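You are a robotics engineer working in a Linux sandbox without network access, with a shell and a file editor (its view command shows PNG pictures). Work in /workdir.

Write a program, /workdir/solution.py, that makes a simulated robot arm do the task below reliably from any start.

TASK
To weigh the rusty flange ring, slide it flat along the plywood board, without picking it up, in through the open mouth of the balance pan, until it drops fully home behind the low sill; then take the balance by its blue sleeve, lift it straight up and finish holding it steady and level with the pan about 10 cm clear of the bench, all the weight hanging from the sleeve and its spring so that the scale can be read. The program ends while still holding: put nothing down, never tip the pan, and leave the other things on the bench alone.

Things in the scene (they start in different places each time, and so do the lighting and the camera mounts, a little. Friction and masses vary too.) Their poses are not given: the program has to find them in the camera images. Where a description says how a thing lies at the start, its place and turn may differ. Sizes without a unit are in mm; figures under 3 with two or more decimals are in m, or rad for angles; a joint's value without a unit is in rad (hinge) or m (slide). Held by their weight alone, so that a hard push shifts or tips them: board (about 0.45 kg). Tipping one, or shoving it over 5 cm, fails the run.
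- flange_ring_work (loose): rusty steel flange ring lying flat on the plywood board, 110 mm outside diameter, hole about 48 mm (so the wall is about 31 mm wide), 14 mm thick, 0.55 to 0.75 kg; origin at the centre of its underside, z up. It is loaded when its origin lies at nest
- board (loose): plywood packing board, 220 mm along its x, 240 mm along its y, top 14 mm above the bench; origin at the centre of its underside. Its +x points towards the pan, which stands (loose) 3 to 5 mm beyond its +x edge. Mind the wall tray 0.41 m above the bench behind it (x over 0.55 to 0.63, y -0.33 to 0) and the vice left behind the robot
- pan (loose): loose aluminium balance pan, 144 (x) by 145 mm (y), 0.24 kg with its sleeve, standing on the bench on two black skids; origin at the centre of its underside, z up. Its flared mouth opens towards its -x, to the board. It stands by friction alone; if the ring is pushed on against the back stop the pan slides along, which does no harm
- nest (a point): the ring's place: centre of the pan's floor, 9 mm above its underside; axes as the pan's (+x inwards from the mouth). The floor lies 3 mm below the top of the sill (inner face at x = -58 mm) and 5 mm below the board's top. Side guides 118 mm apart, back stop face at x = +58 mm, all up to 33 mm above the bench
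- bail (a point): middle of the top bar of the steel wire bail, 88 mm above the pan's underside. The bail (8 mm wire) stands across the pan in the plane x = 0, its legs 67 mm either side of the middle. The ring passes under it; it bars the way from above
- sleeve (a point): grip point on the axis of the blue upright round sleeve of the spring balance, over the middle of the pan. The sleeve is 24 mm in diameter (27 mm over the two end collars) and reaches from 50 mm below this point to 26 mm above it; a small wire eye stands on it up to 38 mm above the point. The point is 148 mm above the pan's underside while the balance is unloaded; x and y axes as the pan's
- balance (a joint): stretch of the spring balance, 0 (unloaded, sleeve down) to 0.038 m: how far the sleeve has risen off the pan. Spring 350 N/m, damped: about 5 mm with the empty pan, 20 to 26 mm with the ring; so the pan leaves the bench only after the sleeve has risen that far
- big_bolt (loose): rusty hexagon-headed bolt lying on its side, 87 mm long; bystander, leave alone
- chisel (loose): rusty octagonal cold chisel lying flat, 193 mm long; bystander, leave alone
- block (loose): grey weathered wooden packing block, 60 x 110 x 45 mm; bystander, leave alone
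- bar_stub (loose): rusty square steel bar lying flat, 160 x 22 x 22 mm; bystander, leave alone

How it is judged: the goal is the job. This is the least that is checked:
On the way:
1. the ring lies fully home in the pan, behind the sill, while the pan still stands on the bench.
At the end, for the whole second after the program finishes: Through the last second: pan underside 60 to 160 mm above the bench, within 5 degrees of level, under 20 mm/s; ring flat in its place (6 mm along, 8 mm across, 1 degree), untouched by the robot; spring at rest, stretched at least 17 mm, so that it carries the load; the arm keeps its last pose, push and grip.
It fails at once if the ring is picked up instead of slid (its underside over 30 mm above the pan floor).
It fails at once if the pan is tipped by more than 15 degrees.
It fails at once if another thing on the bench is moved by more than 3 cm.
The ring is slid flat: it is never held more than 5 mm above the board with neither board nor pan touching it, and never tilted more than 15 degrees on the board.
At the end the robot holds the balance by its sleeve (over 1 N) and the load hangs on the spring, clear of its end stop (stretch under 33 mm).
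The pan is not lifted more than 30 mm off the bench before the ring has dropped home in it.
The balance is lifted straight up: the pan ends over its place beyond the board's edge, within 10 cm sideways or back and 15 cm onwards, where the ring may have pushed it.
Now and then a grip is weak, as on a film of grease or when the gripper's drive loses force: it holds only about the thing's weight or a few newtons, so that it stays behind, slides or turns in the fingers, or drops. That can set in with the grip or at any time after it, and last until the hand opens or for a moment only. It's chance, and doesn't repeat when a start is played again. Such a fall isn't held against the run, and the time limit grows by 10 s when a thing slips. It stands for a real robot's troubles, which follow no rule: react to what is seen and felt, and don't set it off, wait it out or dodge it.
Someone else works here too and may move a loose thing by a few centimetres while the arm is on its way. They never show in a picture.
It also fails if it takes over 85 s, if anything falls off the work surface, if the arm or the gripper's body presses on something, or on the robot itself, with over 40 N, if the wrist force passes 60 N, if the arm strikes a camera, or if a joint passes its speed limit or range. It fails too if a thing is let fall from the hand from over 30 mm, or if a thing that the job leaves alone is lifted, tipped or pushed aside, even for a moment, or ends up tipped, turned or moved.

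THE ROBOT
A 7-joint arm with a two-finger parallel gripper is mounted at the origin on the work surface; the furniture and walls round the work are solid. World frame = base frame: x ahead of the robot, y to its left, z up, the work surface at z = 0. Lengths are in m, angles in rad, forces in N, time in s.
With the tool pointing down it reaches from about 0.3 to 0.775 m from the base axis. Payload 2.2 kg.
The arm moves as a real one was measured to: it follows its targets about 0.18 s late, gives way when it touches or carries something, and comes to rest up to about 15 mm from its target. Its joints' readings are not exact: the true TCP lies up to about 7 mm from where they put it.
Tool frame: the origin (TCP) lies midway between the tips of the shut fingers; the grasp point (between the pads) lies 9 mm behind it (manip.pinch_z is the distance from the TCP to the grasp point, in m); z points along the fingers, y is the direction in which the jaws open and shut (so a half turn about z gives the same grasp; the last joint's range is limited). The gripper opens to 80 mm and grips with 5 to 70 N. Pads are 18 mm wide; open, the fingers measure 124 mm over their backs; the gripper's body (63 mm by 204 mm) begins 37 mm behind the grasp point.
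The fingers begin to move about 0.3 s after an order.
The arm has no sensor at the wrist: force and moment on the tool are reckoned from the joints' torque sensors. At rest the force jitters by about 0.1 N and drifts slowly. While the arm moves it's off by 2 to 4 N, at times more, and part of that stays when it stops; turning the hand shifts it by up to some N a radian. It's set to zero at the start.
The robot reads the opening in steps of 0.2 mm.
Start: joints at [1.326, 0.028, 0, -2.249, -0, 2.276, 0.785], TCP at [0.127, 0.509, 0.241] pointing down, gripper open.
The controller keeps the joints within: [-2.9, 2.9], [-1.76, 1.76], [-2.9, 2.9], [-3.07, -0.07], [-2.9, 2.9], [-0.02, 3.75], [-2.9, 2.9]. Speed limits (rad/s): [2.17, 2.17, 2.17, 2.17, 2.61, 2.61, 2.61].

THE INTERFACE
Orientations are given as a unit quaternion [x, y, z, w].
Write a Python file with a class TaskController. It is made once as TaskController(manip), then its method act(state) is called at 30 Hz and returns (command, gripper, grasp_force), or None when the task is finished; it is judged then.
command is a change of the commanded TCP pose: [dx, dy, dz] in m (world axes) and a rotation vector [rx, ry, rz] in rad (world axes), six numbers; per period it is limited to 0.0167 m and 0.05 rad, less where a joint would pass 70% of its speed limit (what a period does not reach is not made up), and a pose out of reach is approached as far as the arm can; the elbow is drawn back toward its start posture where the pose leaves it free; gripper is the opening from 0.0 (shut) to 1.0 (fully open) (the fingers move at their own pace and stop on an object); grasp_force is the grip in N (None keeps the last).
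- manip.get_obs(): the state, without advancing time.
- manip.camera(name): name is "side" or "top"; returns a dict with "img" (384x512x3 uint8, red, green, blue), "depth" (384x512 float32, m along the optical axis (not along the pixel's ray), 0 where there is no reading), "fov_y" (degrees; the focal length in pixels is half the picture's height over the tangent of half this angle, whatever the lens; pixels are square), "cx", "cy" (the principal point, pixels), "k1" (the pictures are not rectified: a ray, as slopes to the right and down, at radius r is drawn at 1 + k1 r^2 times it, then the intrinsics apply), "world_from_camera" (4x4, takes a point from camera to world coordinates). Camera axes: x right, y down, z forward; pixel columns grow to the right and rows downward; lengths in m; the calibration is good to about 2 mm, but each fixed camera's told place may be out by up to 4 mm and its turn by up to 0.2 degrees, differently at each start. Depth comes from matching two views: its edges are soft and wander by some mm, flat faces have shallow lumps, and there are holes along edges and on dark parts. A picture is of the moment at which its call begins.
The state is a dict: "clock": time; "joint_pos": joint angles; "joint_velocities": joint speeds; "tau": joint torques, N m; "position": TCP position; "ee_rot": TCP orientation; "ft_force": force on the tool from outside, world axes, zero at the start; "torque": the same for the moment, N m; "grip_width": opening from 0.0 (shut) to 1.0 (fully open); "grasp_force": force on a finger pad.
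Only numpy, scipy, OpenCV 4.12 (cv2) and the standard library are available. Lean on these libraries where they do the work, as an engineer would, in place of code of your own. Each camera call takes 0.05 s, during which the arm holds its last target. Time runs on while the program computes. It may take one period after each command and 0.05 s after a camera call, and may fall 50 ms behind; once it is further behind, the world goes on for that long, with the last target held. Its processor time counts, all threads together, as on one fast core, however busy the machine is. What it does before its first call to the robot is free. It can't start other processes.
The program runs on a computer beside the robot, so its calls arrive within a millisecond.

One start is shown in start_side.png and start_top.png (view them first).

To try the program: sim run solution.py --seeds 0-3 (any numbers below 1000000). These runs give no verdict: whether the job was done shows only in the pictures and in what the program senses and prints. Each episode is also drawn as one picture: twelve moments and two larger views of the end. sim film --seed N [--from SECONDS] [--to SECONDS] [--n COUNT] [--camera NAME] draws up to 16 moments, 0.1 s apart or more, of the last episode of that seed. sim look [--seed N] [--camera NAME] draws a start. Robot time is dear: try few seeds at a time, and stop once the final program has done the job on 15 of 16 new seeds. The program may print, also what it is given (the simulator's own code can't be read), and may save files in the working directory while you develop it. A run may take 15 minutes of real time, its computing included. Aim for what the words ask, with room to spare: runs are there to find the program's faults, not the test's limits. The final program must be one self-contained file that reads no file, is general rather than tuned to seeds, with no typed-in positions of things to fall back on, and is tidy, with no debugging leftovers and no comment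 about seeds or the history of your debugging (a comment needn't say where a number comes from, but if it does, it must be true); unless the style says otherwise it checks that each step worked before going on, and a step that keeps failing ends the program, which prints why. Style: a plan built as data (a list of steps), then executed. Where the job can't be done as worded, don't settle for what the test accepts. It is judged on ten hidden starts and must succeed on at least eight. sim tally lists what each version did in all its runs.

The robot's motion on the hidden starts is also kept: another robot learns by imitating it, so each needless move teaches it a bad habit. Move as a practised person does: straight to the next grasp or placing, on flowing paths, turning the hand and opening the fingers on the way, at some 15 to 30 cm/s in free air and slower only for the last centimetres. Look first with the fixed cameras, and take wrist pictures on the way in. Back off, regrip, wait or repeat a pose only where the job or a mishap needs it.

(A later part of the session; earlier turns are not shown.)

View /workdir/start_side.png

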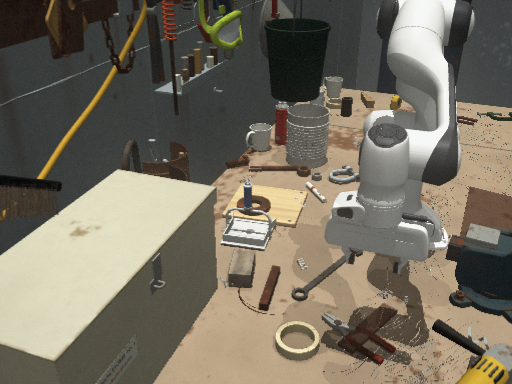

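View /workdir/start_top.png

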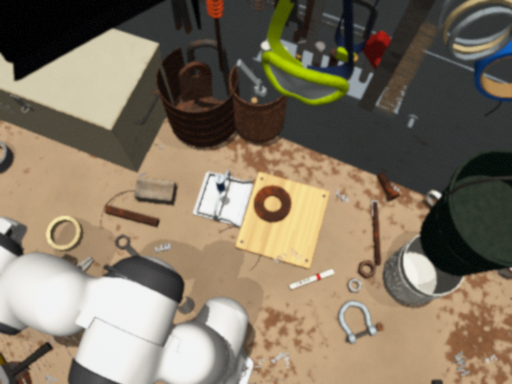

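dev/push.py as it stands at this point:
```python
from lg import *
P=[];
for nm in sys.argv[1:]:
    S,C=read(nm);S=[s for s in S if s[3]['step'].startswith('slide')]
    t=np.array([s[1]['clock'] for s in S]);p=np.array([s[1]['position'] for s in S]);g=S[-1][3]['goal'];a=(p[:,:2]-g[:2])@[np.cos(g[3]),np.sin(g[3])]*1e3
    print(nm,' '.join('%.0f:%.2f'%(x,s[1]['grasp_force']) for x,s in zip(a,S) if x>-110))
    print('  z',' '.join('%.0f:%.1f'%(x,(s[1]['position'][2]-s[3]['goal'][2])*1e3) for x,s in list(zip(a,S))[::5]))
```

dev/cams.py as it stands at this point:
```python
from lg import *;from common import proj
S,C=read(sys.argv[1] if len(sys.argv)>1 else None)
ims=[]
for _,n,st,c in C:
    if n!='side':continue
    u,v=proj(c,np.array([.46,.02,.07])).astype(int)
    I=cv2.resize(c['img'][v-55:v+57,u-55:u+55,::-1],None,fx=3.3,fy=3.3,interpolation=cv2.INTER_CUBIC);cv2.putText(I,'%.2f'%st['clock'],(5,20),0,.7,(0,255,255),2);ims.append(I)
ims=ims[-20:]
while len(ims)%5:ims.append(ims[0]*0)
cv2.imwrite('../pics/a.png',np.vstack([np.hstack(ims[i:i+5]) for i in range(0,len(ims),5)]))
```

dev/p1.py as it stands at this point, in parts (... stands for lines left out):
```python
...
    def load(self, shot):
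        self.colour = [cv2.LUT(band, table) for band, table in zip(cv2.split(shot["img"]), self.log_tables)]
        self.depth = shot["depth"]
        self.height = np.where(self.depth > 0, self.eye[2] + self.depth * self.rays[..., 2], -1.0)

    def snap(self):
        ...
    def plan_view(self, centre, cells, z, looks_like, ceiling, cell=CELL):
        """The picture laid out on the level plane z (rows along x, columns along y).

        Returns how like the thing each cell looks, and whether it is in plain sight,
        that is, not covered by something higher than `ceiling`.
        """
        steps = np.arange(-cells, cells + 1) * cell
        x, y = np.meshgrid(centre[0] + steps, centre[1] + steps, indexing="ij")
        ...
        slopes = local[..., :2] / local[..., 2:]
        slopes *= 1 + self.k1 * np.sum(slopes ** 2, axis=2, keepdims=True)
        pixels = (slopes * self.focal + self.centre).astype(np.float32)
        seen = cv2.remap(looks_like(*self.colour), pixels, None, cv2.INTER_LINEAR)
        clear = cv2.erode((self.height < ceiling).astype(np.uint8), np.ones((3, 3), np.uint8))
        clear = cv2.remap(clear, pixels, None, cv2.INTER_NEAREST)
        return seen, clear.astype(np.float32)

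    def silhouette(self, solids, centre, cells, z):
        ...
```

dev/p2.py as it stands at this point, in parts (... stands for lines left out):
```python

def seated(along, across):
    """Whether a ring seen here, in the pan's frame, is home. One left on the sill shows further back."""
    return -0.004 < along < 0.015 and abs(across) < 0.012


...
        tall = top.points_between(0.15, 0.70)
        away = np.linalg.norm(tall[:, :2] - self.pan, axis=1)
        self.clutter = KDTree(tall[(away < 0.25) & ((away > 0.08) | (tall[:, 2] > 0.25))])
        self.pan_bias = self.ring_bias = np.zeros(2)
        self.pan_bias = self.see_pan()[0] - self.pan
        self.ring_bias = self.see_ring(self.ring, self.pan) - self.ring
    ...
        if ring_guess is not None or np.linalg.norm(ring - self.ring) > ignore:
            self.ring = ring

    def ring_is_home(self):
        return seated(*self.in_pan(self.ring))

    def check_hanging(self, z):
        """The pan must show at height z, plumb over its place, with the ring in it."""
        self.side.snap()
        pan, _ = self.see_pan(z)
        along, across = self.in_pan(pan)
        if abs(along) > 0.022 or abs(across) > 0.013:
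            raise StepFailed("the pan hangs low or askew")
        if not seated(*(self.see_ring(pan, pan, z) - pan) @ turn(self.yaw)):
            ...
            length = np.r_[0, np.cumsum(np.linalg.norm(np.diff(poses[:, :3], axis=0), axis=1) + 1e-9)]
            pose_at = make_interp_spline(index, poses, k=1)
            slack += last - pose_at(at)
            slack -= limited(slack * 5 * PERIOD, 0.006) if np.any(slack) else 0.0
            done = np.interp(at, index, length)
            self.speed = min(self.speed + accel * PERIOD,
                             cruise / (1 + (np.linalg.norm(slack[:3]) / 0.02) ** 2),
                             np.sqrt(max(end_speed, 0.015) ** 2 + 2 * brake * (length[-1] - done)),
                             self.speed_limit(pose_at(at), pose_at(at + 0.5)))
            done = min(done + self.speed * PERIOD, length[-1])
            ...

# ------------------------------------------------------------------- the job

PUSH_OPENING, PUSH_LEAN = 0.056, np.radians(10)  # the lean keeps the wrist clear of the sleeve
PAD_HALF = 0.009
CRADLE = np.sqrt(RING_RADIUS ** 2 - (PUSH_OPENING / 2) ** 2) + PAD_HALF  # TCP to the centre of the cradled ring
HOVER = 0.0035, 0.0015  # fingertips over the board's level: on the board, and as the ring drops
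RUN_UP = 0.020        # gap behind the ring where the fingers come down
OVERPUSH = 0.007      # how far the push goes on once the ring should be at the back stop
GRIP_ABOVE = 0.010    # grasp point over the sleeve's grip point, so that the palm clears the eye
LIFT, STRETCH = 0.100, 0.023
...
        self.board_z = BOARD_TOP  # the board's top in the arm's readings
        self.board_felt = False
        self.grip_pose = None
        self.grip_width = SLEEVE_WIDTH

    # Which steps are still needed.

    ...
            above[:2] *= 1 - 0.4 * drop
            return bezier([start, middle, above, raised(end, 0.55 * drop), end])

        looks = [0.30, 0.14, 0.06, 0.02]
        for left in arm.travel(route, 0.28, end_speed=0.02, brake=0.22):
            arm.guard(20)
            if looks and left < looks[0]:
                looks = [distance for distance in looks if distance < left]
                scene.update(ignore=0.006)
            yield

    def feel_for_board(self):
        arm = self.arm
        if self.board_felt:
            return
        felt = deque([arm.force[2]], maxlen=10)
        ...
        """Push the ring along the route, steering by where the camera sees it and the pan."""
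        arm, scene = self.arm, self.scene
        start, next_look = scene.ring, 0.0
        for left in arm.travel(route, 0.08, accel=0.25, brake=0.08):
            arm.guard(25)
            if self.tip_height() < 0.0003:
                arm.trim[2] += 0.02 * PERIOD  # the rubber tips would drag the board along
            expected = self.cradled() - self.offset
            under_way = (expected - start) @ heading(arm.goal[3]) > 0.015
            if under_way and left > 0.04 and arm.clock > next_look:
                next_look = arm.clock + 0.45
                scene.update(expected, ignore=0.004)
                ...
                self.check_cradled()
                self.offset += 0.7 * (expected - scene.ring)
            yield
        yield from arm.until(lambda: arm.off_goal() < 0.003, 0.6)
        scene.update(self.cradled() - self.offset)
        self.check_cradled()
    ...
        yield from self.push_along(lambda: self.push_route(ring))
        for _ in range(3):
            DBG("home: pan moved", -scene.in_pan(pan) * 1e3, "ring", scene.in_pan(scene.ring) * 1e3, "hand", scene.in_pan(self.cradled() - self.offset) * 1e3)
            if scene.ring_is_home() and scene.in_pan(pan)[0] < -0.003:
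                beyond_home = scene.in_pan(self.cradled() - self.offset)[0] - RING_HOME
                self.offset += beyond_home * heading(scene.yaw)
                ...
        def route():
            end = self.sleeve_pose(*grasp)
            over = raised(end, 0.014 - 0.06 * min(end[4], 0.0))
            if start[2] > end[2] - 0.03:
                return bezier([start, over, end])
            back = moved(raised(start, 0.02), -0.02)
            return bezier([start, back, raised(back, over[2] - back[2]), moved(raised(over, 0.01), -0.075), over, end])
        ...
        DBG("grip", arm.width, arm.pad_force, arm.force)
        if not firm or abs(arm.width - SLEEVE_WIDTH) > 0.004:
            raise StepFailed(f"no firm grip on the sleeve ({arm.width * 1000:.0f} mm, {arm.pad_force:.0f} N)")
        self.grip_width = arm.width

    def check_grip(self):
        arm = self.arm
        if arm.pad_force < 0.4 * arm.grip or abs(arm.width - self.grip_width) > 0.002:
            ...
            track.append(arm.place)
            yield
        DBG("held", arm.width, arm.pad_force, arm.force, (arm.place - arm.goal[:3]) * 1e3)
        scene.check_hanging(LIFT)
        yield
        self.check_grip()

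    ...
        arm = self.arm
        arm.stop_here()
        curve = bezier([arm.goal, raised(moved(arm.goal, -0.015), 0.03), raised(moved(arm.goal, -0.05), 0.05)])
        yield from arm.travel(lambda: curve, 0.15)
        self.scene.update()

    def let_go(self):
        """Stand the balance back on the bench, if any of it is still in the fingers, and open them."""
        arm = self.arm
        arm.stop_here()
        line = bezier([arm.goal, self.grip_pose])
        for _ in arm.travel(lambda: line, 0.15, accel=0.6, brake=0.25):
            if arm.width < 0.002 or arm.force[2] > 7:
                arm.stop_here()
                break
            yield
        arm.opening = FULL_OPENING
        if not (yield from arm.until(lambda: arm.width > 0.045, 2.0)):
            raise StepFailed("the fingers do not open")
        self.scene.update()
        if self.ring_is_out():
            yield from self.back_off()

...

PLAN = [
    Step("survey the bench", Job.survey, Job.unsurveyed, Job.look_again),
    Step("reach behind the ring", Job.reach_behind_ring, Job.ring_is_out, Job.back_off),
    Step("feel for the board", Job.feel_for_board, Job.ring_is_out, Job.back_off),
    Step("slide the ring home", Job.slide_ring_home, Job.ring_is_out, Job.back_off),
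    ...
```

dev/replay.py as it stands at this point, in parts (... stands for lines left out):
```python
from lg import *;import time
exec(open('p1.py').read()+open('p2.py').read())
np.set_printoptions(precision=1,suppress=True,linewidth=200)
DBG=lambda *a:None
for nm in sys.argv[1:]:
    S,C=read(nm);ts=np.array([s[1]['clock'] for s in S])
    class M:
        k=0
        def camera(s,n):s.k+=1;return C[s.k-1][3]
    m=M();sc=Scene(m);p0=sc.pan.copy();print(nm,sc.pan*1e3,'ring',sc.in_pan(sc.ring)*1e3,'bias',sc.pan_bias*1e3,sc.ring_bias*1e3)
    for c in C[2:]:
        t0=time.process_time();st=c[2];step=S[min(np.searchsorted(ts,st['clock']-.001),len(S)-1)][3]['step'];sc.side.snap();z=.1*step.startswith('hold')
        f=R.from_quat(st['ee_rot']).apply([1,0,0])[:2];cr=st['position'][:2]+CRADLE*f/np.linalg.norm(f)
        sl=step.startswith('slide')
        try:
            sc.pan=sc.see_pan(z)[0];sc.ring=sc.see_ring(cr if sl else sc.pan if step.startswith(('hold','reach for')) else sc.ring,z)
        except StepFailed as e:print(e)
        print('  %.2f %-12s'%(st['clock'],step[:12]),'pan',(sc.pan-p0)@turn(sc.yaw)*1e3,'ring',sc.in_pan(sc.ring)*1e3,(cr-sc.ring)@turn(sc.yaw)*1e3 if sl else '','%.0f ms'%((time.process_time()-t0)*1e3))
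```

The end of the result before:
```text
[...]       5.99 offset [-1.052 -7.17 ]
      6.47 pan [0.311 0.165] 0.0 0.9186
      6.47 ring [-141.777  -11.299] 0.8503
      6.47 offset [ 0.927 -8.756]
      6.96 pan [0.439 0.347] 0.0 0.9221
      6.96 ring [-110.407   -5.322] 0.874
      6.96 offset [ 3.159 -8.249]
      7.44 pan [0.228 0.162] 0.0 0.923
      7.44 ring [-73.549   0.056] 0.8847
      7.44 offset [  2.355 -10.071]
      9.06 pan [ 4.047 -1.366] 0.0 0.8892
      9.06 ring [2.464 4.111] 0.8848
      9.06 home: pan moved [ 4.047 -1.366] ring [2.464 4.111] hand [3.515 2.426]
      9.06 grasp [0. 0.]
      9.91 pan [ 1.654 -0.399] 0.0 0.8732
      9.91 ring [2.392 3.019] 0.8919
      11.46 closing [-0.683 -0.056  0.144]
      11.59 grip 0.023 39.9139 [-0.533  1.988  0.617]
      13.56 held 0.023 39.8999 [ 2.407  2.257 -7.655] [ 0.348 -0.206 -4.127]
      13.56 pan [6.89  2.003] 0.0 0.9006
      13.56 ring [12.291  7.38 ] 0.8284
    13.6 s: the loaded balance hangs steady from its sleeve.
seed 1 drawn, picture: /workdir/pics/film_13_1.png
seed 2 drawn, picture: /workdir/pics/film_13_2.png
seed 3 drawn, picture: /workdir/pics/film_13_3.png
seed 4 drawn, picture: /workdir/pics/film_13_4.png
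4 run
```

```bash
cd /workdir/dev; python3 push.py 223117_1771 223116_1772 223117_1773 223116_1775; python3 lg.py 223116_1772; python3 cams.py 223116_1772
```

View /workdir/pics/film_13_2.png

View /workdir/pics/plot.png

View /workdir/pics/a.png

```text
223117_1771 -110:0.88 -107:0.90 -104:0.91 -98:0.84 -96:0.72 -94:0.90 -92:0.89 -90:0.92 -88:0.91 -86:0.91 -84:0.90 -82:0.74 -80:0.74 -77:0.72 -74:0.71 -70:0.69 -62:0.57 -59:0.53 -57:0.58 -55:0.54 -53:0.59 -51:0.61 -50:0.63 -48:0.64 -47:0.66 -45:0.68 -44:0.70 -42:0.73 -40:0.71 -38:0.69 -35:0.68 -33:0.67 -30:0.58 -28:0.50 -25:0.54 -23:0.52 -21:0.52 -19:0.54 -17:0.56 -15:0.41 -13:0.91 -12:0.67 -11:0.73 -10:0.72 -10:0.71 -9:0.71 -8:0.96 -8:1.09 -8:1.09 -7:1.14 -7:1.19 -7:1.22 -7:1.24 -7:1.27 -7:1.28 -7:1.29 -6:1.33 -6:1.33 -6:1.35 -6:1.38 -5:1.42 -5:1.46 -4:1.50 -4:1.53 -3:1.54
  z -208:-2.9 -208:-1.8 -205:-1.3 -195:-1.5 -184:-1.3 -170:-1.3 -151:-0.9 -144:-0.1 -132:-0.5 -121:-0.5 -107:-0.3 -92:1.3 -82:2.7 -62:1.0 -51:0.9 -44:1.6 -33:2.2 -21:2.3 -12:1.4 -8:1.4 -7:1.3 -6:1.2 -5:1.1
223116_1772 -108:1.00 -106:1.02 -104:1.05 -101:1.07 -98:1.07 -96:1.02 -93:1.13 -85:1.07 -83:0.62 -80:0.69 -78:0.66 -75:0.77 -73:0.83 -71:0.88 -69:0.91 -67:0.90 -64:0.85 -62:0.79 -60:0.76 -57:0.74 -55:0.74 -52:0.75 -49:0.72 -46:0.70 -43:0.68 -40:0.67 -37:0.45 -35:0.74 -32:0.60 -30:0.53 -28:0.54 -26:0.55 -24:0.58 -22:0.60 -21:0.60 -19:0.37 -17:0.86 -16:0.74 -14:0.76 -12:1.33 -11:1.15 -10:1.20 -9:1.24 -7:1.27 -6:1.30 -6:1.31 -5:1.32 -4:1.33 -3:1.34 -3:1.36
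  z -201:-2.9 -202:-1.5 -198:-1.5 -188:-1.7 -178:-1.7 -164:-1.5 -146:-0.7 -136:-0.5 -119:-0.5 -108:0.2 -96:1.2 -78:2.5 -67:1.3 -55:0.8 -40:1.2 -28:2.0 -19:2.0 -11:2.0 -6:1.8
223117_1773 -110:1.23 -107:1.24 -105:1.25 -102:1.26 -100:1.26 -93:1.16 -91:1.13 -89:1.20 -87:1.20 -85:1.25 -83:1.28 -81:1.29 -79:1.32 -78:1.34 -75:1.34 -73:1.25 -71:0.67 -68:0.80 -60:0.87 -57:0.79 -55:0.89 -53:0.90 -51:0.87 -49:0.78 -48:0.70 -47:0.65 -45:0.62 -44:0.60 -42:0.59 -40:0.61 -38:0.59 -36:0.55 -33:0.41 -31:0.65 -28:0.44 -26:0.43 -24:0.41 -22:0.45 -20:0.48 -18:0.51 -16:0.31 -15:0.18 -13:0.83 -12:0.60 -11:0.56 -10:0.49 -9:0.53 -8:0.81 -7:0.81 -6:0.78 -6:0.79 -6:0.77 -6:0.70 -6:0.76 -6:0.93 -5:0.93 -5:0.99 -5:1.03 -4:1.06 -4:1.07 -3:1.08
  z -183:-2.9 -183:-2.5 -182:-1.1 -174:0.5 -162:0.9 -147:2.2 -140:3.0 -133:2.5 -122:2.1 -112:1.8 -100:1.6 -85:0.8 -75:0.7 -57:-1.4 -48:-1.7 -40:-1.3 -28:-0.4 -18:-0.9 -11:-1.3 -6:0.6 -6:1.8 -4:1.6
223116_1775 -108:0.75 -105:0.78 -103:0.85 -101:0.86 -99:0.86 -96:0.90 -94:0.92 -91:0.95 -89:0.99 -86:1.02 -83:1.06 -77:1.14 -74:0.59 -72:0.64 -69:0.63 -67:0.70 -65:0.69 -63:0.68 -60:0.64 -58:0.62 -56:0.63 -53:0.62 -51:0.62 -48:0.61 -46:0.61 -43:0.61 -41:0.62 -38:0.61 -36:0.56 -34:0.71 -31:0.51 -29:0.49 -27:0.48 -25:0.51 -23:0.57 -21:0.66 -19:0.74 -18:0.70 -16:0.20 -14:0.95 -12:0.87 -11:0.87 -9:0.84 -8:0.83 -7:1.37 -6:1.25 -5:1.30 -4:1.39 -4:1.50 -4:1.62 -3:1.72 -3:1.79 -3:1.82 -3:1.85 -3:1.92 -3:1.94 -3:1.96
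  z -221:-2.8 -222:-1.8 -219:-1.4 -209:-1.7 -198:-1.5 -186:-1.3 -169:0.0 -160:-0.1 -143:-0.4 -132:-0.6 -122:-0.6 -105:0.3 -94:1.1 -77:2.0 -65:1.4 -53:1.1 -41:2.1 -29:3.1 -19:2.4 -11:1.9 -5:1.9 -3:1.5 -3:1.0
```

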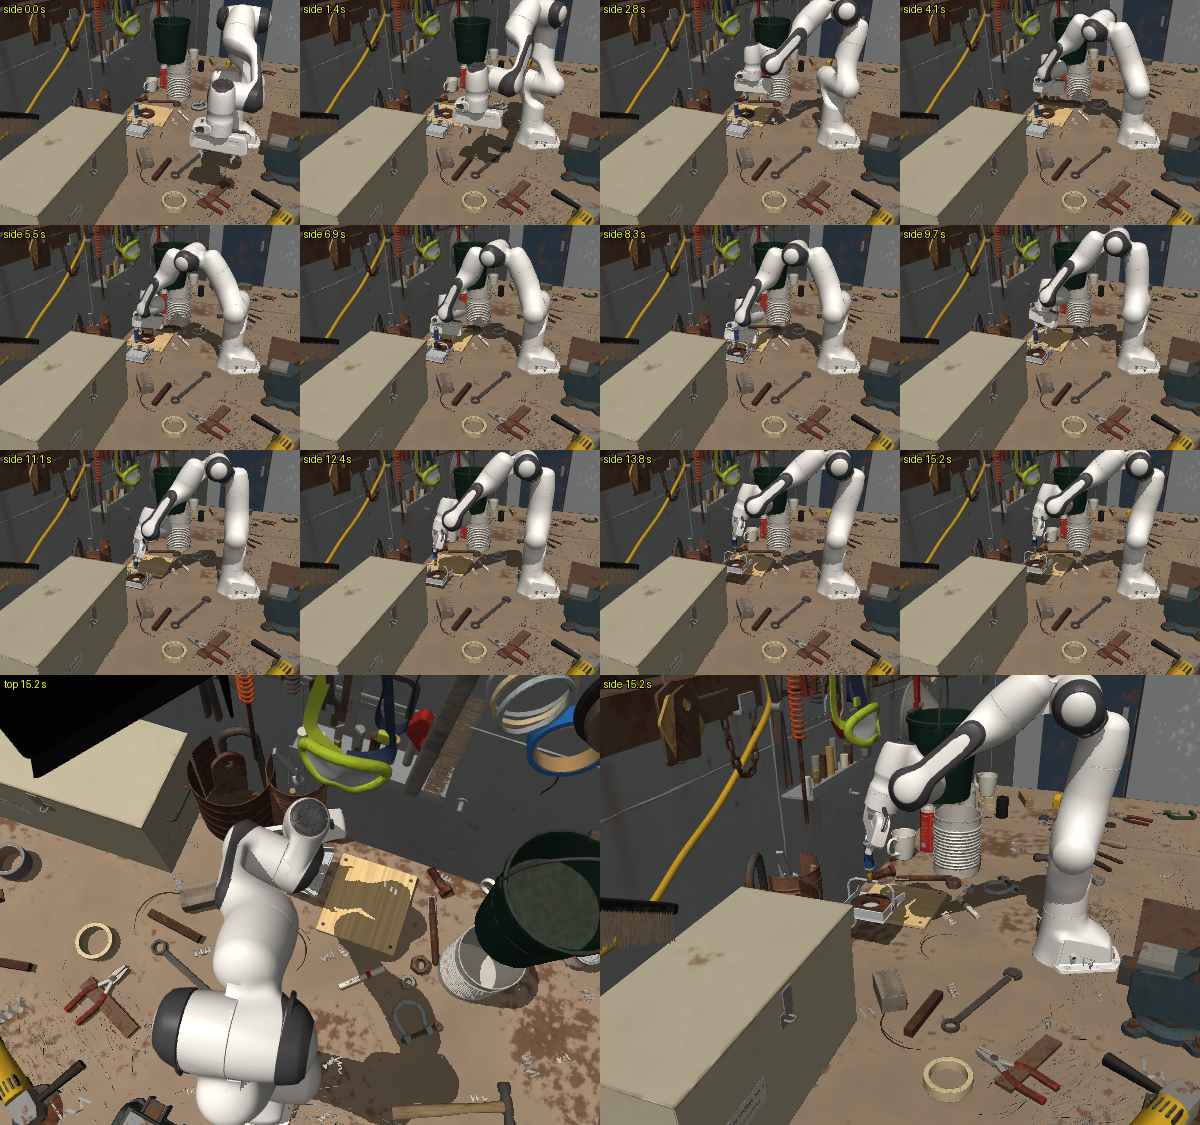

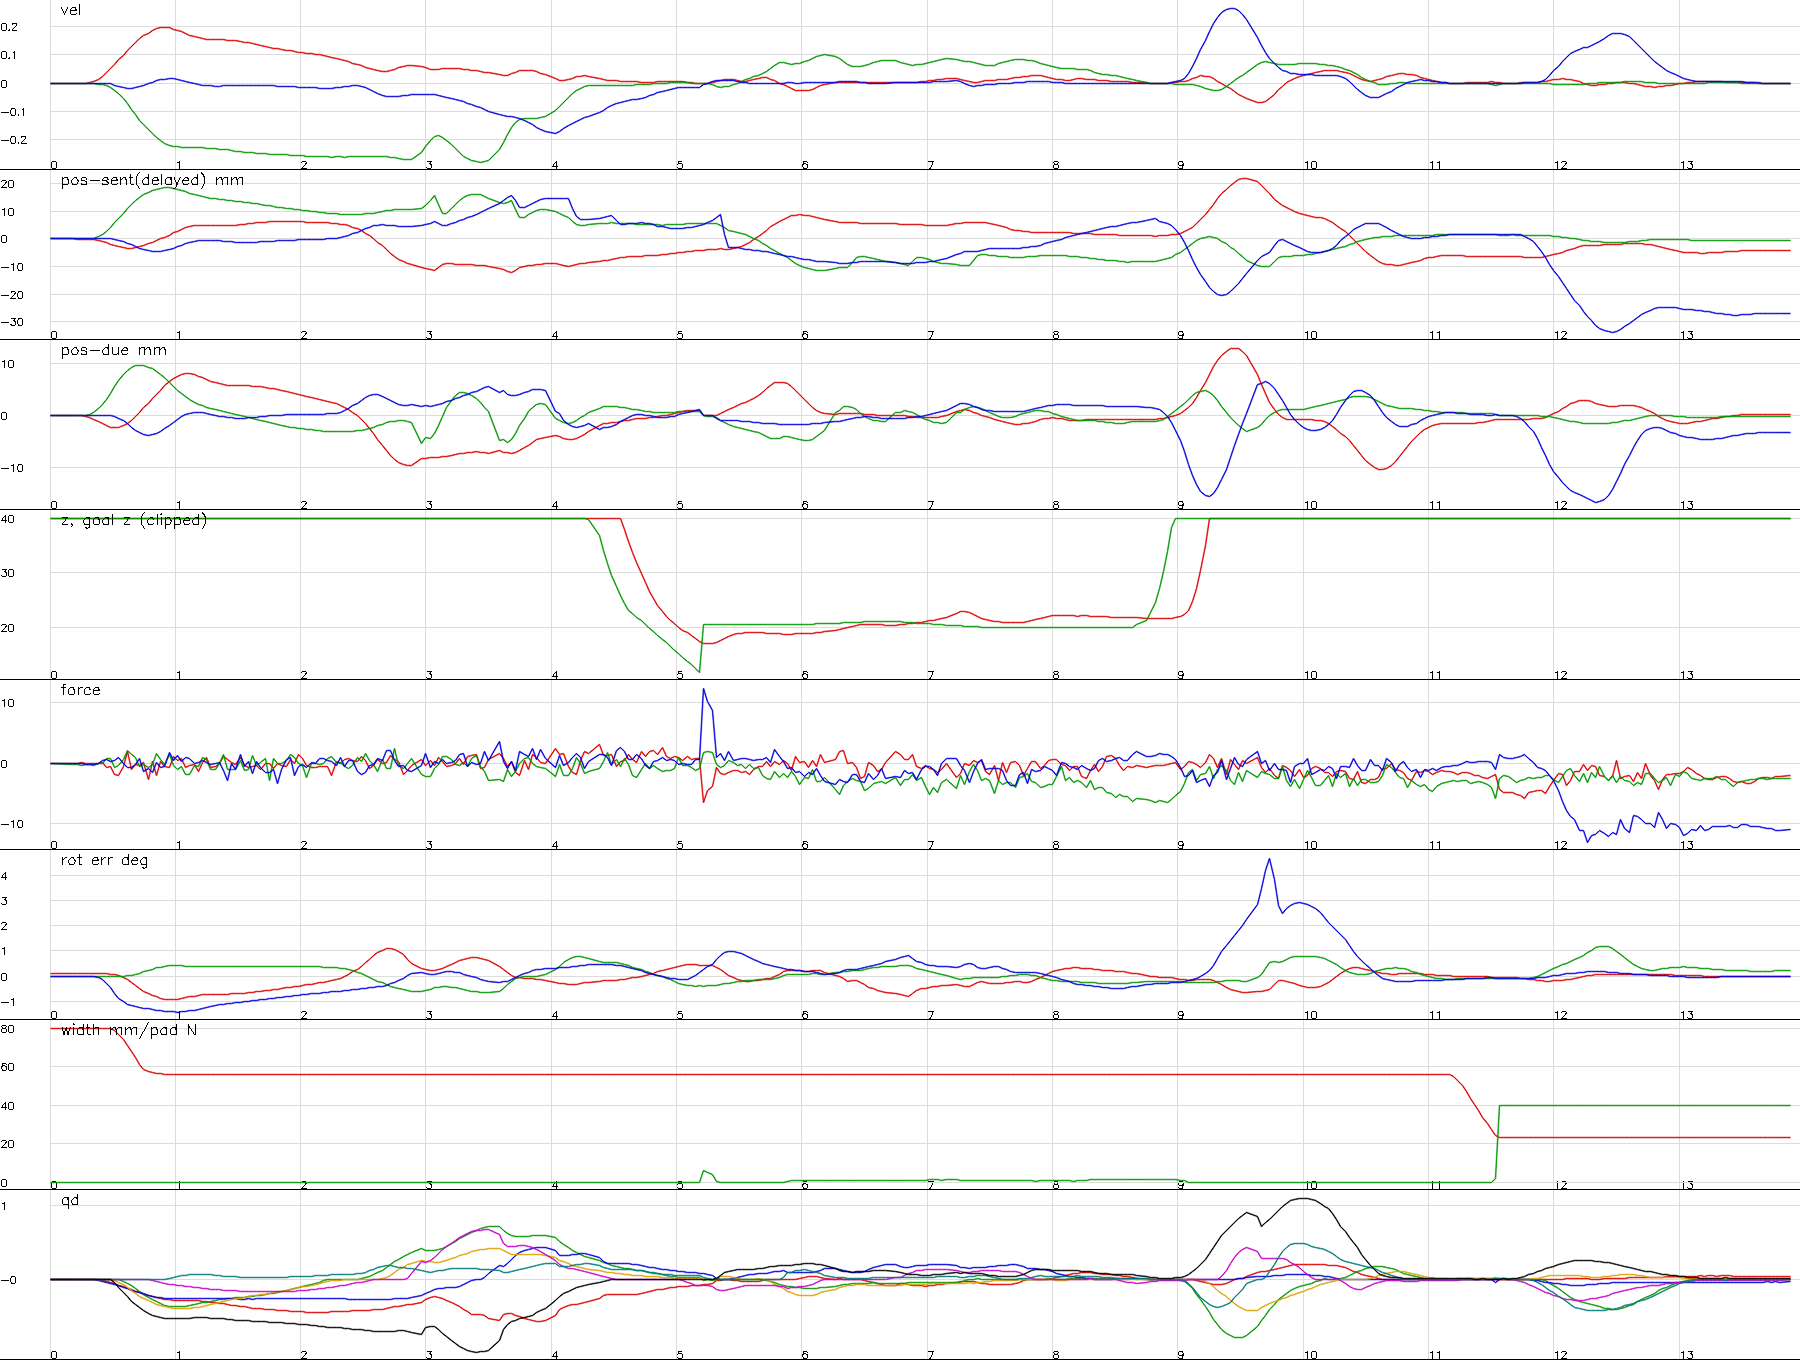

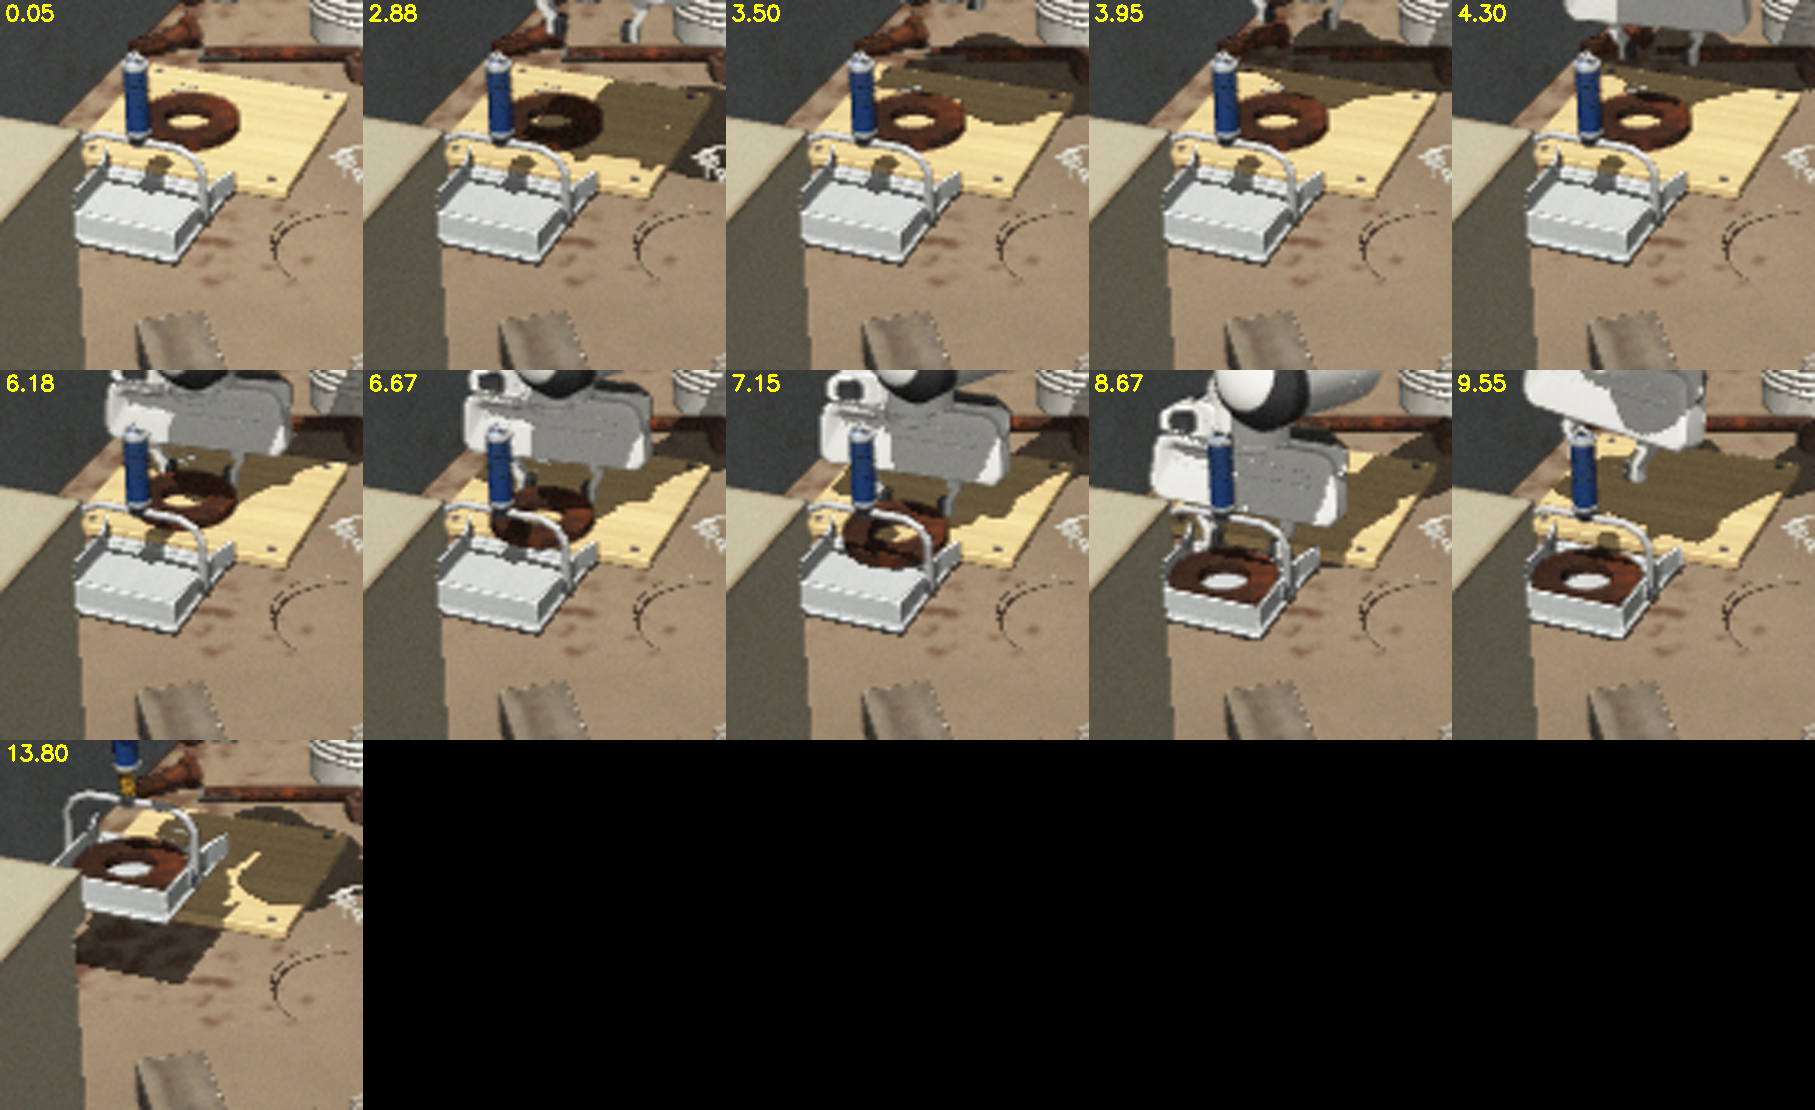

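```bash
cd /workdir/dev; python3 - <<'E'
def rep(a,b):
    global s
    assert a in s,a
    s=s.replace(a,b)
s=open('p1.py').read()
rep("self.rays[..., 2], -1.0)","self.rays[..., 2], np.nan)")
rep('''        Returns how like the thing each cell looks, and whether it is in plain sight,
        that is, not covered by something higher than `ceiling`.
''','''        Returns how like the thing each cell looks (not at all, where the depth puts it far
        below the plane), and whether it is in plain sight, not under something above `ceiling`.
''')
rep("cv2.remap(looks_like(*self.colour), pixels","cv2.remap(looks_like(*self.colour) * ~(self.height < z - 0.08), pixels")
rep("clear = cv2.erode((self.height < ceiling).astype(np.uint8), np.ones((3, 3), np.uint8))\n        clear = cv2.remap(clear, pixels, None, cv2.INTER_NEAREST)\n        return seen, clear.astype(np.float32)",
"covered = cv2.dilate((self.height > ceiling).astype(np.uint8), np.ones((3, 3), np.uint8))\n        return seen, 1 - cv2.remap(covered, pixels, None, cv2.INTER_NEAREST).astype(np.float32)")
open('p1.py','w').write(s)

s=open('p2.py').read()
i=s.index("        self.pan_bias = self.ring_bias = np.zeros(2)");j=s.index("    def ring_is_home")
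s=s[:i]+'''        self.pan_bias = self.board_bias = np.zeros(2)
        self.pan_bias = self.board_bias = self.see_pan(self.pan)[0] - self.pan
        self.board_bias = self.board_bias + self.see_ring(self.ring, self.pan) - self.ring

    def in_pan(self, xy):
        return (xy - self.pan) @ turn(self.yaw)

    def from_pan(self, xy):
        return self.pan + xy @ turn(self.yaw).T

    def fit_pan(self, guess, z=0.0, turns=(0,), reach=0.06):
        guess = guess + self.pan_bias
        xy, yaw, score = self.side.fit(PAN, aluminium, guess, reach, self.yaw + np.radians(turns), z, z + 0.06,
                                       placed(PAN_INSIDE, guess, self.yaw, z))
        DBG("pan", self.in_pan(xy - self.pan_bias) * 1e3, np.degrees(yaw - self.yaw), score)
        return xy - self.pan_bias, yaw, score

    def see_pan(self, guess, z=0.0):
        """Place and yaw of the pan in the latest side picture, taking it to stand at height z."""
        xy, yaw, score = self.fit_pan(guess, z)
        if score < 0.75 or np.linalg.norm(xy - guess) > 0.02:
            xy, yaw, score = self.fit_pan(xy, z, turns=range(-18, 19, 6), reach=0.03)
        if score < self.SEEN:
            raise StepFailed("the pan is not to be seen where it should be")
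        return xy, yaw

    def see_ring(self, guess, pan, z=0.0):
        """Place of the ring in the latest side picture, given the pan's place and height."""
        along = (guess - pan) @ heading(self.yaw)
        bias = self.board_bias + ramp(along, -0.15, -0.03) * (self.pan_bias - self.board_bias)
        rests_at = np.interp(along, [-0.08, -0.05, -0.01, -0.003], [BOARD_TOP, 0.0115, 0.0105, PAN_FLOOR])
        xy, _, score = self.side.fit(RING, rusty, guess + bias, 0.07, z=z + rests_at,
                                     behind=placed(PAN_WALLS + BAIL, pan + self.pan_bias, self.yaw, z))
        DBG("ring", (xy - bias - pan) @ turn(self.yaw) * 1e3, score)
        if score < self.SEEN:
            raise StepFailed("the ring is not to be seen where it should be")
        return xy - bias

    def update(self, ring_guess=None, ignore=0.0):
        """Look again. Shifts of under `ignore` are taken for noise, unless the ring is known to be moving."""
        self.side.snap()
        pan, yaw = self.see_pan(self.pan)
        if np.linalg.norm(pan - self.pan) > ignore:
            if self.ring_is_home():
                self.ring = self.ring + pan - self.pan
            self.pan, self.yaw = pan, yaw
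        ring = self.see_ring(self.ring if ring_guess is None else ring_guess, self.pan)
        if ring_guess is not None or np.linalg.norm(ring - self.ring) > ignore:
            self.ring = ring

'''+s[j:]
rep("pan, _ = self.see_pan(z)","pan, _ = self.see_pan(self.pan, z)")
rep("return -0.004 < along < 0.015","return -0.003 < along < 0.015")
rep("if abs(along) > 0.022 or","if abs(along) > 0.025 or")
rep("""                             cruise / (1 + (np.linalg.norm(slack[:3]) / 0.02) ** 2),
""","""                             cruise,
                             0.015 + 0.03 * left / (np.linalg.norm(slack[:3]) + 1e-6),
""")
rep("            done = np.interp(at, index, length)\n","            done = np.interp(at, index, length)\n            left = length[-1] - done\n")
rep("2 * brake * (length[-1] - done))","2 * brake * left)")
rep("slack -= limited(slack * 5 * PERIOD, 0.006) if np.any(slack) else 0.0","slack *= 1 - 4 * PERIOD")
rep("looks = [0.30, 0.14, 0.06, 0.02]","looks = [0.24, 0.09, 0.02]")
rep('''                scene.update(ignore=0.006)
''','''                try:
                    scene.update(ignore=0.006)
                except StepFailed:
                    if not looks:  # the arm may be in the way of any picture but the last
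                        raise
''')
rep("if under_way and left > 0.04 and arm.clock > next_look:","if under_way and scene.in_pan(expected)[0] < -0.07 and arm.clock > next_look:")
rep("for left in arm.travel(route, 0.08, accel=0.25, brake=0.08):","for _ in arm.travel(route, 0.08, accel=0.25, brake=0.1):")
rep("arm.off_goal() < 0.003, 0.6","arm.off_goal() < 0.004, 0.6")
rep("OVERPUSH = 0.007","OVERPUSH = 0.009")
rep("scene.in_pan(pan)[0] < -0.003","scene.in_pan(pan)[0] < -0.002")
rep("if start[2] > end[2] - 0.03:\n                return bezier([start, over, end])","""if start[2] > end[2] + 0.035 or np.linalg.norm(start[:2] - end[:2]) < 0.03:
                level = raised(end, max(start[2] - end[2], 0.0))
                return bezier([start, level, level, end])""")
rep("self.grip_width = arm.width\n","self.grip_width, self.unloaded = arm.width, arm.force[2]\n")
rep("        self.grip_width = SLEEVE_WIDTH\n","        self.grip_width, self.unloaded = SLEEVE_WIDTH, 0.0\n")
rep("    def check_grip(self):",'''    def load(self):
        return self.unloaded - self.arm.force[2]

    def check_grip(self):''')
rep("        scene.check_hanging(LIFT)\n",'''        if self.load() < 4.0:
            raise StepFailed("the weight is not on the hand")
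        scene.check_hanging(LIFT)
''')
i=s.index("        line = bezier([arm.goal, self.grip_pose])");j=s.index("        self.scene.update()\n        if self.ring_is_out()")
s=s[:i]+'''        line = bezier([arm.goal, self.grip_pose])
        for _ in arm.travel(lambda: line, 0.15, accel=0.6, brake=0.12):
            aloft = arm.place[2] > self.grip_pose[2] + 0.05 and arm.width > 0.020
            if not aloft and (self.load() < 3.0 or arm.width < 0.001):
                arm.stop_here()
                break
            yield
        arm.opening = OPENING
        if not (yield from arm.until(lambda: arm.width > 0.045, 2.0)):
            raise StepFailed("the fingers do not open")
'''+s[j:]
rep("        yield from arm.travel(lambda: curve, 0.15)\n        self.scene.update()\n","        yield from arm.travel(lambda: curve, 0.15)\n        self.scene.update()\n        if self.ring_is_out():\n            self.offset = np.zeros(2)\n")
s=s.replace("PUSH_OPENING","OPENING")
open('p2.py','w').write(s)
s=open('replay.py').read()
rep("sc.ring_bias","sc.board_bias");rep("sc.see_pan(z)","sc.see_pan(sc.pan,z)");rep("else sc.ring,z)","else sc.ring,sc.pan,z)");rep("DBG=lambda *a:None","SC=[];DBG=lambda *a:SC.append(round(a[-1],2))");rep("*1e3))\n","*1e3),SC[-2:])\n")
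open('replay.py','w').write(s)
E
OMP_NUM_THREADS=1 python3 replay.py 222591 223117_1771 223116_1772 223117_1773 223116_1775 222263| grep -v "reach behind"; OMP_NUM_THREADS=1 python3 mc.py "range(1,24,2)"
```

```text
222591 [480.2  77.6] ring [-177.7   -4.2] bias [-7.3 12.7] [-6.  16.5]
  5.85 slide the ri pan [ 0.2 -0.1] ring [-163.    -4.3] [0.6 0.3] 15 ms [0.92, 0.95]
  6.20 slide the ri pan [ 0.3 -0.1] ring [-137.9   -1.7] [2.2 0. ] 17 ms [0.91, 0.94]
  6.58 slide the ri pan [ 0.3 -0.1] ring [-111.6    0. ] [2.5 0.1] 17 ms [0.93, 0.96]
  6.97 slide the ri pan [ 0.3 -0.1] ring [-81.2   1.6] [ 0.8 -1.4] 18 ms [0.92, 0.93]
  8.45 reach for th pan [ 7.2 -0.2] ring [ 3.3 -0.9]  17 ms [0.88, 0.89]
  9.30 reach for th pan [8.5 0. ] ring [ 4.  -0.6]  16 ms [0.91, 0.89]
  13.08 hold it stea pan [ 3.9 -2.1] ring [ 6.4 -1.7]  17 ms [0.9, 0.9]
223117_1771 [467.8  83.5] ring [-181.4  -14.1] bias [ 1.9 -7.8] [ 2.  -7.5]
  5.88 slide the ri pan [-0.   0.1] ring [-155.2   -4.7] [-8.  -7.2] 18 ms [0.89, 0.94]
  6.37 slide the ri pan [-0.   0.1] ring [-127.5   -2.1] [-5.1 -6.9] 18 ms [0.91, 0.95]
  6.85 slide the ri pan [-0.2  0.2] ring [-92.1  -1. ] [-5.5 -6.9] 18 ms [0.89, 0.93]
  7.33 slide the ri pan [ 0.2 -0. ] ring [-56.    0.7] [-8.  -6.6] 17 ms [0.89, 0.87]
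  8.72 slide the ri pan [2.  0.3] ring [4.1 1.1] [-6.1 -8.7] 17 ms [0.86, 0.91]
  9.10 reach for th pan [ 5.9 -0.1] ring [4.3 0.2]  18 ms [0.85, 0.91]
  9.95 reach for th pan [8.8 0.4] ring [ 4.7 -0.1]  18 ms [0.9, 0.92]
  13.97 hold it stea pan [18.6  2.1] ring [8.1 3. ]  17 ms [0.89, 0.91]
223116_1772 [511.5 -39.9] ring [-169.   -18.1] bias [ 0.6 14.5] [ 3.9 20.5]
  6.18 slide the ri pan [ 0.2 -0.1] ring [-152.7  -13.5] [ 1.2 -0.7] 18 ms [0.95, 0.92]
  6.67 slide the ri pan [0.3 0. ] ring [-117.6   -6.7] [1.8 0.3] 17 ms [0.94, 0.95]
  7.15 slide the ri pan [1.  1.2] ring [-79.8  -1.6] [-1.2 -1.7] 18 ms [0.95, 0.9]
  8.67 reach for th pan [11.1 -0.5] ring [3.  0.4]  18 ms [0.91, 0.86]
  9.55 reach for th pan [11.4 -0.2] ring [ 4.5 -0.1]  18 ms [0.94, 0.87]
  13.80 hold it stea pan [23.2  3.4] ring [6.7 4. ]  19 ms [0.83, 0.89]
223117_1773 [454.4  40.5] ring [-158.4   45.9] bias [ 1.3 -5.5] [ 0.8 -6.1]
  5.98 slide the ri pan [-0.2  0.4] ring [-146.1   41.3] [ 2.6 -4.9] 18 ms [0.9, 0.94]
  6.47 slide the ri pan [-0.1  0.3] ring [-122.    20.3] [ 3.3 -4.5] 20 ms [0.91, 0.95]
  6.95 slide the ri pan [0.1 0.3] ring [-89.9   4.5] [ 2.5 -3.7] 19 ms [0.91, 0.97]
  7.43 slide the ri pan [0.1 0.4] ring [-54.6   0.2] [-0.5 -4.3] 20 ms [0.9, 0.91]
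  8.55 slide the ri pan [1.5 0.7] ring [ 2.3 -0.6] [ 2.5 -4.4] 20 ms [0.86, 0.92]
  9.00 reach for th pan [5.3 1.3] ring [ 2.6 -0.7]  19 ms [0.86, 0.93]
  9.85 reach for th pan [8.  1.1] ring [ 2.9 -0.4]  19 ms [0.86, 0.93]
  13.60 hold it stea pan [16.6  3.8] ring [6.2 1.4]  20 ms [0.87, 0.93]
223116_1775 [462.1  60.3] ring [-191.   -34.6] bias [5.8 6. ] [7.3 8.8]
  5.99 slide the ri pan [0.3 0.3] ring [-173.6  -21.8] [-1.  -7.2] 18 ms [0.92, 0.84]
  6.47 slide the ri pan [0.3 0.2] ring [-142.   -11.5] [ 0.8 -8.7] 19 ms [0.92, 0.85]
  6.96 slide the ri pan [0.4 0.3] ring [-109.6   -6. ] [ 1.9 -7.9] 19 ms [0.92, 0.88]
  7.44 slide the ri pan [0.2 0.1] ring [-72.5  -1. ] [ 1.1 -9.2] 19 ms [0.92, 0.88]
  9.06 reach for th pan [ 4.  -1.4] ring [5.5 2.9]  19 ms [0.89, 0.89]
  9.91 reach for th pan [ 5.7 -1.8] ring [5.5 1.8]  18 ms [0.87, 0.89]
  13.56 hold it stea pan [12.5  0.2] ring [8.7 4.5]  18 ms [0.9, 0.83]
222263 [480.2  77.6] ring [-177.7   -4.2] bias [-7.3 12.7] [-6.  16.5]
  5.62 slide the ri pan [32.7 -5.2] ring [-180.8   -6.1] [-14.4   0.3] 63 ms [0.9, 0.95]
  6.01 slide the ri pan [46.5 -7.1] ring [-177.    -2.6] [-7.7  3.8] 18 ms [0.86, 0.94]
  6.39 slide the ri pan [62.8 -2.4] ring [-181.1   -4.2] [-0.3  4.2] 18 ms [0.76, 0.95]
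the pan is not to be seen where it should be
  6.78 slide the ri pan [62.8 -2.4] ring [-181.1   -4.2] [29.8  8.4] 56 ms [0.7, 0.41]
the pan is not to be seen where it should be
  8.32 slide the ri pan [62.8 -2.4] ring [-181.1   -4.2] [127.1  12.3] 58 ms [0.77, 0.47]
the pan is not to be seen where it should be
  9.14 slide the ri pan [62.8 -2.4] ring [-181.1   -4.2] [106.    3.5] 62 ms [0.76, 0.46]
 1 pan [ 0.49 -0.02] ring [-212.  -40.] T27.1 pk 0.84 reach beh sl 25 env 11 wr 25 ring 13 sl2 18 sl3  6 slide the [ 0.63 -0.35  0.13] zmax 4.0 lean [  0. -10.]13.6 s: 'hold it steady' failed: the weight is not on the hand
18.1 s: 'hold it steady' failed: the weight is not on the hand
22.6 s: 'hold it steady' failed: the weight is not on the hand
27.1 s: 'hold it steady' failed: the weight is not on the hand
Giving up: 'hold it steady' failed 4 times.

 3 pan [0.49 0.06] ring [-198.   26.] T26.4 pk 0.90 feel for  sl 67 env 32 wr 60 ring 14 sl2 19 sl3  8 lift the  [0.62 0.09 0.2 ] zmax 6.4 lean [0. 0.]12.9 s: 'hold it steady' failed: the weight is not on the hand
17.4 s: 'hold it steady' failed: the weight is not on the hand
21.9 s: 'hold it steady' failed: the weight is not on the hand
26.4 s: 'hold it steady' failed: the weight is not on the hand
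Giving up: 'hold it steady' failed 4 times.

 5 pan [0.48 0.03] ring [-175.   25.] T26.3 pk 0.76 feel for  sl 30 env 45 wr 37 ring 14 sl2 18 sl3 11 reach for [ 0.63 -0.02  0.12] zmax 4.3 lean [0. 0.]12.8 s: 'hold it steady' failed: the weight is not on the hand
17.3 s: 'hold it steady' failed: the weight is not on the hand
21.8 s: 'hold it steady' failed: the weight is not on the hand
26.3 s: 'hold it steady' failed: the weight is not on the hand
Giving up: 'hold it steady' failed 4 times.

 7 pan [0.5  0.06] ring [-180.    7.] T26.4 pk 0.72 feel for  sl 75 env 28 wr 59 ring 15 sl2 17 sl3  9 reach for [ 0.63 -0.01  0.12] zmax 4.5 lean [-25.   0.]12.9 s: 'hold it steady' failed: the weight is not on the hand
17.4 s: 'hold it steady' failed: the weight is not on the hand
21.9 s: 'hold it steady' failed: the weight is not on the hand
26.4 s: 'hold it steady' failed: the weight is not on the hand
Giving up: 'hold it steady' failed 4 times.

 9 pan [0.43 0.04] ring [-192.    7.] T26.4 pk 0.88 hold it s sl 34 env 81 wr 78 ring 13 sl2 18 sl3 10 lift the  [0.6  0.12 0.21] zmax 3.4 lean [0. 0.]13.0 s: 'hold it steady' failed: the weight is not on the hand
17.4 s: 'hold it steady' failed: the weight is not on the hand
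21.9 s: 'hold it steady' failed: the weight is not on the hand
26.4 s: 'hold it steady' failed: the weight is not on the hand
Giving up: 'hold it steady' failed 4 times.

11 pan [0.51 0.03] ring [-168.   26.] T26.2 pk 0.82 feel for  sl 94 env 18 wr 24 ring 14 sl2 19 sl3 10 reach for [ 0.63 -0.02  0.1 ] zmax 6.6 lean [-45.   0.]12.7 s: 'hold it steady' failed: the weight is not on the hand
17.2 s: 'hold it steady' failed: the weight is not on the hand
21.7 s: 'hold it steady' failed: the weight is not on the hand
26.2 s: 'hold it steady' failed: the weight is not on the hand
Giving up: 'hold it steady' failed 4 times.

13 pan [0.48 0.07] ring [-216.   74.] T27.1 pk 0.85 feel for  sl 65 env 24 wr 71 ring 13 sl2 18 sl3 11 lift the  [0.6  0.12 0.21] zmax 6.7 lean [0. 0.]13.6 s: 'hold it steady' failed: the weight is not on the hand
18.1 s: 'hold it steady' failed: the weight is not on the hand
22.6 s: 'hold it steady' failed: the weight is not on the hand
27.1 s: 'hold it steady' failed: the weight is not on the hand
Giving up: 'hold it steady' failed 4 times.

15 pan [0.49 0.  ] ring [-206.  -13.] T26.8 pk 0.71 hold it s sl 23 env 29 wr 39 ring 15 sl2 18 sl3  7 slide the [ 0.64 -0.31  0.12] zmax 3.8 lean [  0. -10.]13.3 s: 'hold it steady' failed: the weight is not on the hand
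17.8 s: 'hold it steady' failed: the weight is not on the hand
22.3 s: 'hold it steady' failed: the weight is not on the hand
26.8 s: 'hold it steady' failed: the weight is not on the hand
Giving up: 'hold it steady' failed 4 times.

17 pan [0.43 0.04] ring [-171.   25.] T26.1 pk 0.86 hold it s sl 26 env 74 wr 69 ring 14 sl2 18 sl3 11 reach beh [0.48 0.33 0.28] zmax 4.1 lean [0. 0.]12.7 s: 'hold it steady' failed: the weight is not on the hand
17.2 s: 'hold it steady' failed: the weight is not on the hand
21.7 s: 'hold it steady' failed: the weight is not on the hand
26.1 s: 'hold it steady' failed: the weight is not on the hand
Giving up: 'hold it steady' failed 4 times.

19 pan [ 0.52 -0.01] ring [-216.   21.] T29.5 pk 0.93 reach beh sl 73 env 25 wr 28 ring 14 sl2 18 sl3 10 reach for [ 0.65 -0.04  0.11] zmax 4.6 lean [-60.  20.]13.6 s: 'hold it steady' failed: the weight is not on the hand
18.7 s: 'hold it steady' failed: the weight is not on the hand
24.1 s: 'hold it steady' failed: the weight is not on the hand
29.5 s: 'hold it steady' failed: the weight is not on the hand
Giving up: 'hold it steady' failed 4 times.

21 pan [0.47 0.06] ring [-153.   82.] T27.1 pk 1.15 feel for  sl 74 env 34 wr 61 ring 14 sl2 18 sl3 10 lift the  [0.61 0.11 0.21] zmax 9.2 lean [0. 0.]13.6 s: 'hold it steady' failed: the weight is not on the hand
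18.1 s: 'hold it steady' failed: the weight is not on the hand
22.6 s: 'hold it steady' failed: the weight is not on the hand
27.1 s: 'hold it steady' failed: the weight is not on the hand
Giving up: 'hold it steady' failed 4 times.

23 pan [ 0.48 -0.03] ring [-137.   34.] T26.2 pk 0.81 feel for  sl 63 env 46 wr 29 ring 13 sl2 18 sl3  9 lift the  [0.63 0.01 0.2 ] zmax 7.7 lean [  0. -10.]12.7 s: 'hold it steady' failed: the weight is not on the hand
17.2 s: 'hold it steady' failed: the weight is not on the hand
21.7 s: 'hold it steady' failed: the weight is not on the hand
26.2 s: 'hold it steady' failed: the weight is not on the hand
Giving up: 'hold it steady' failed 4 times.
```

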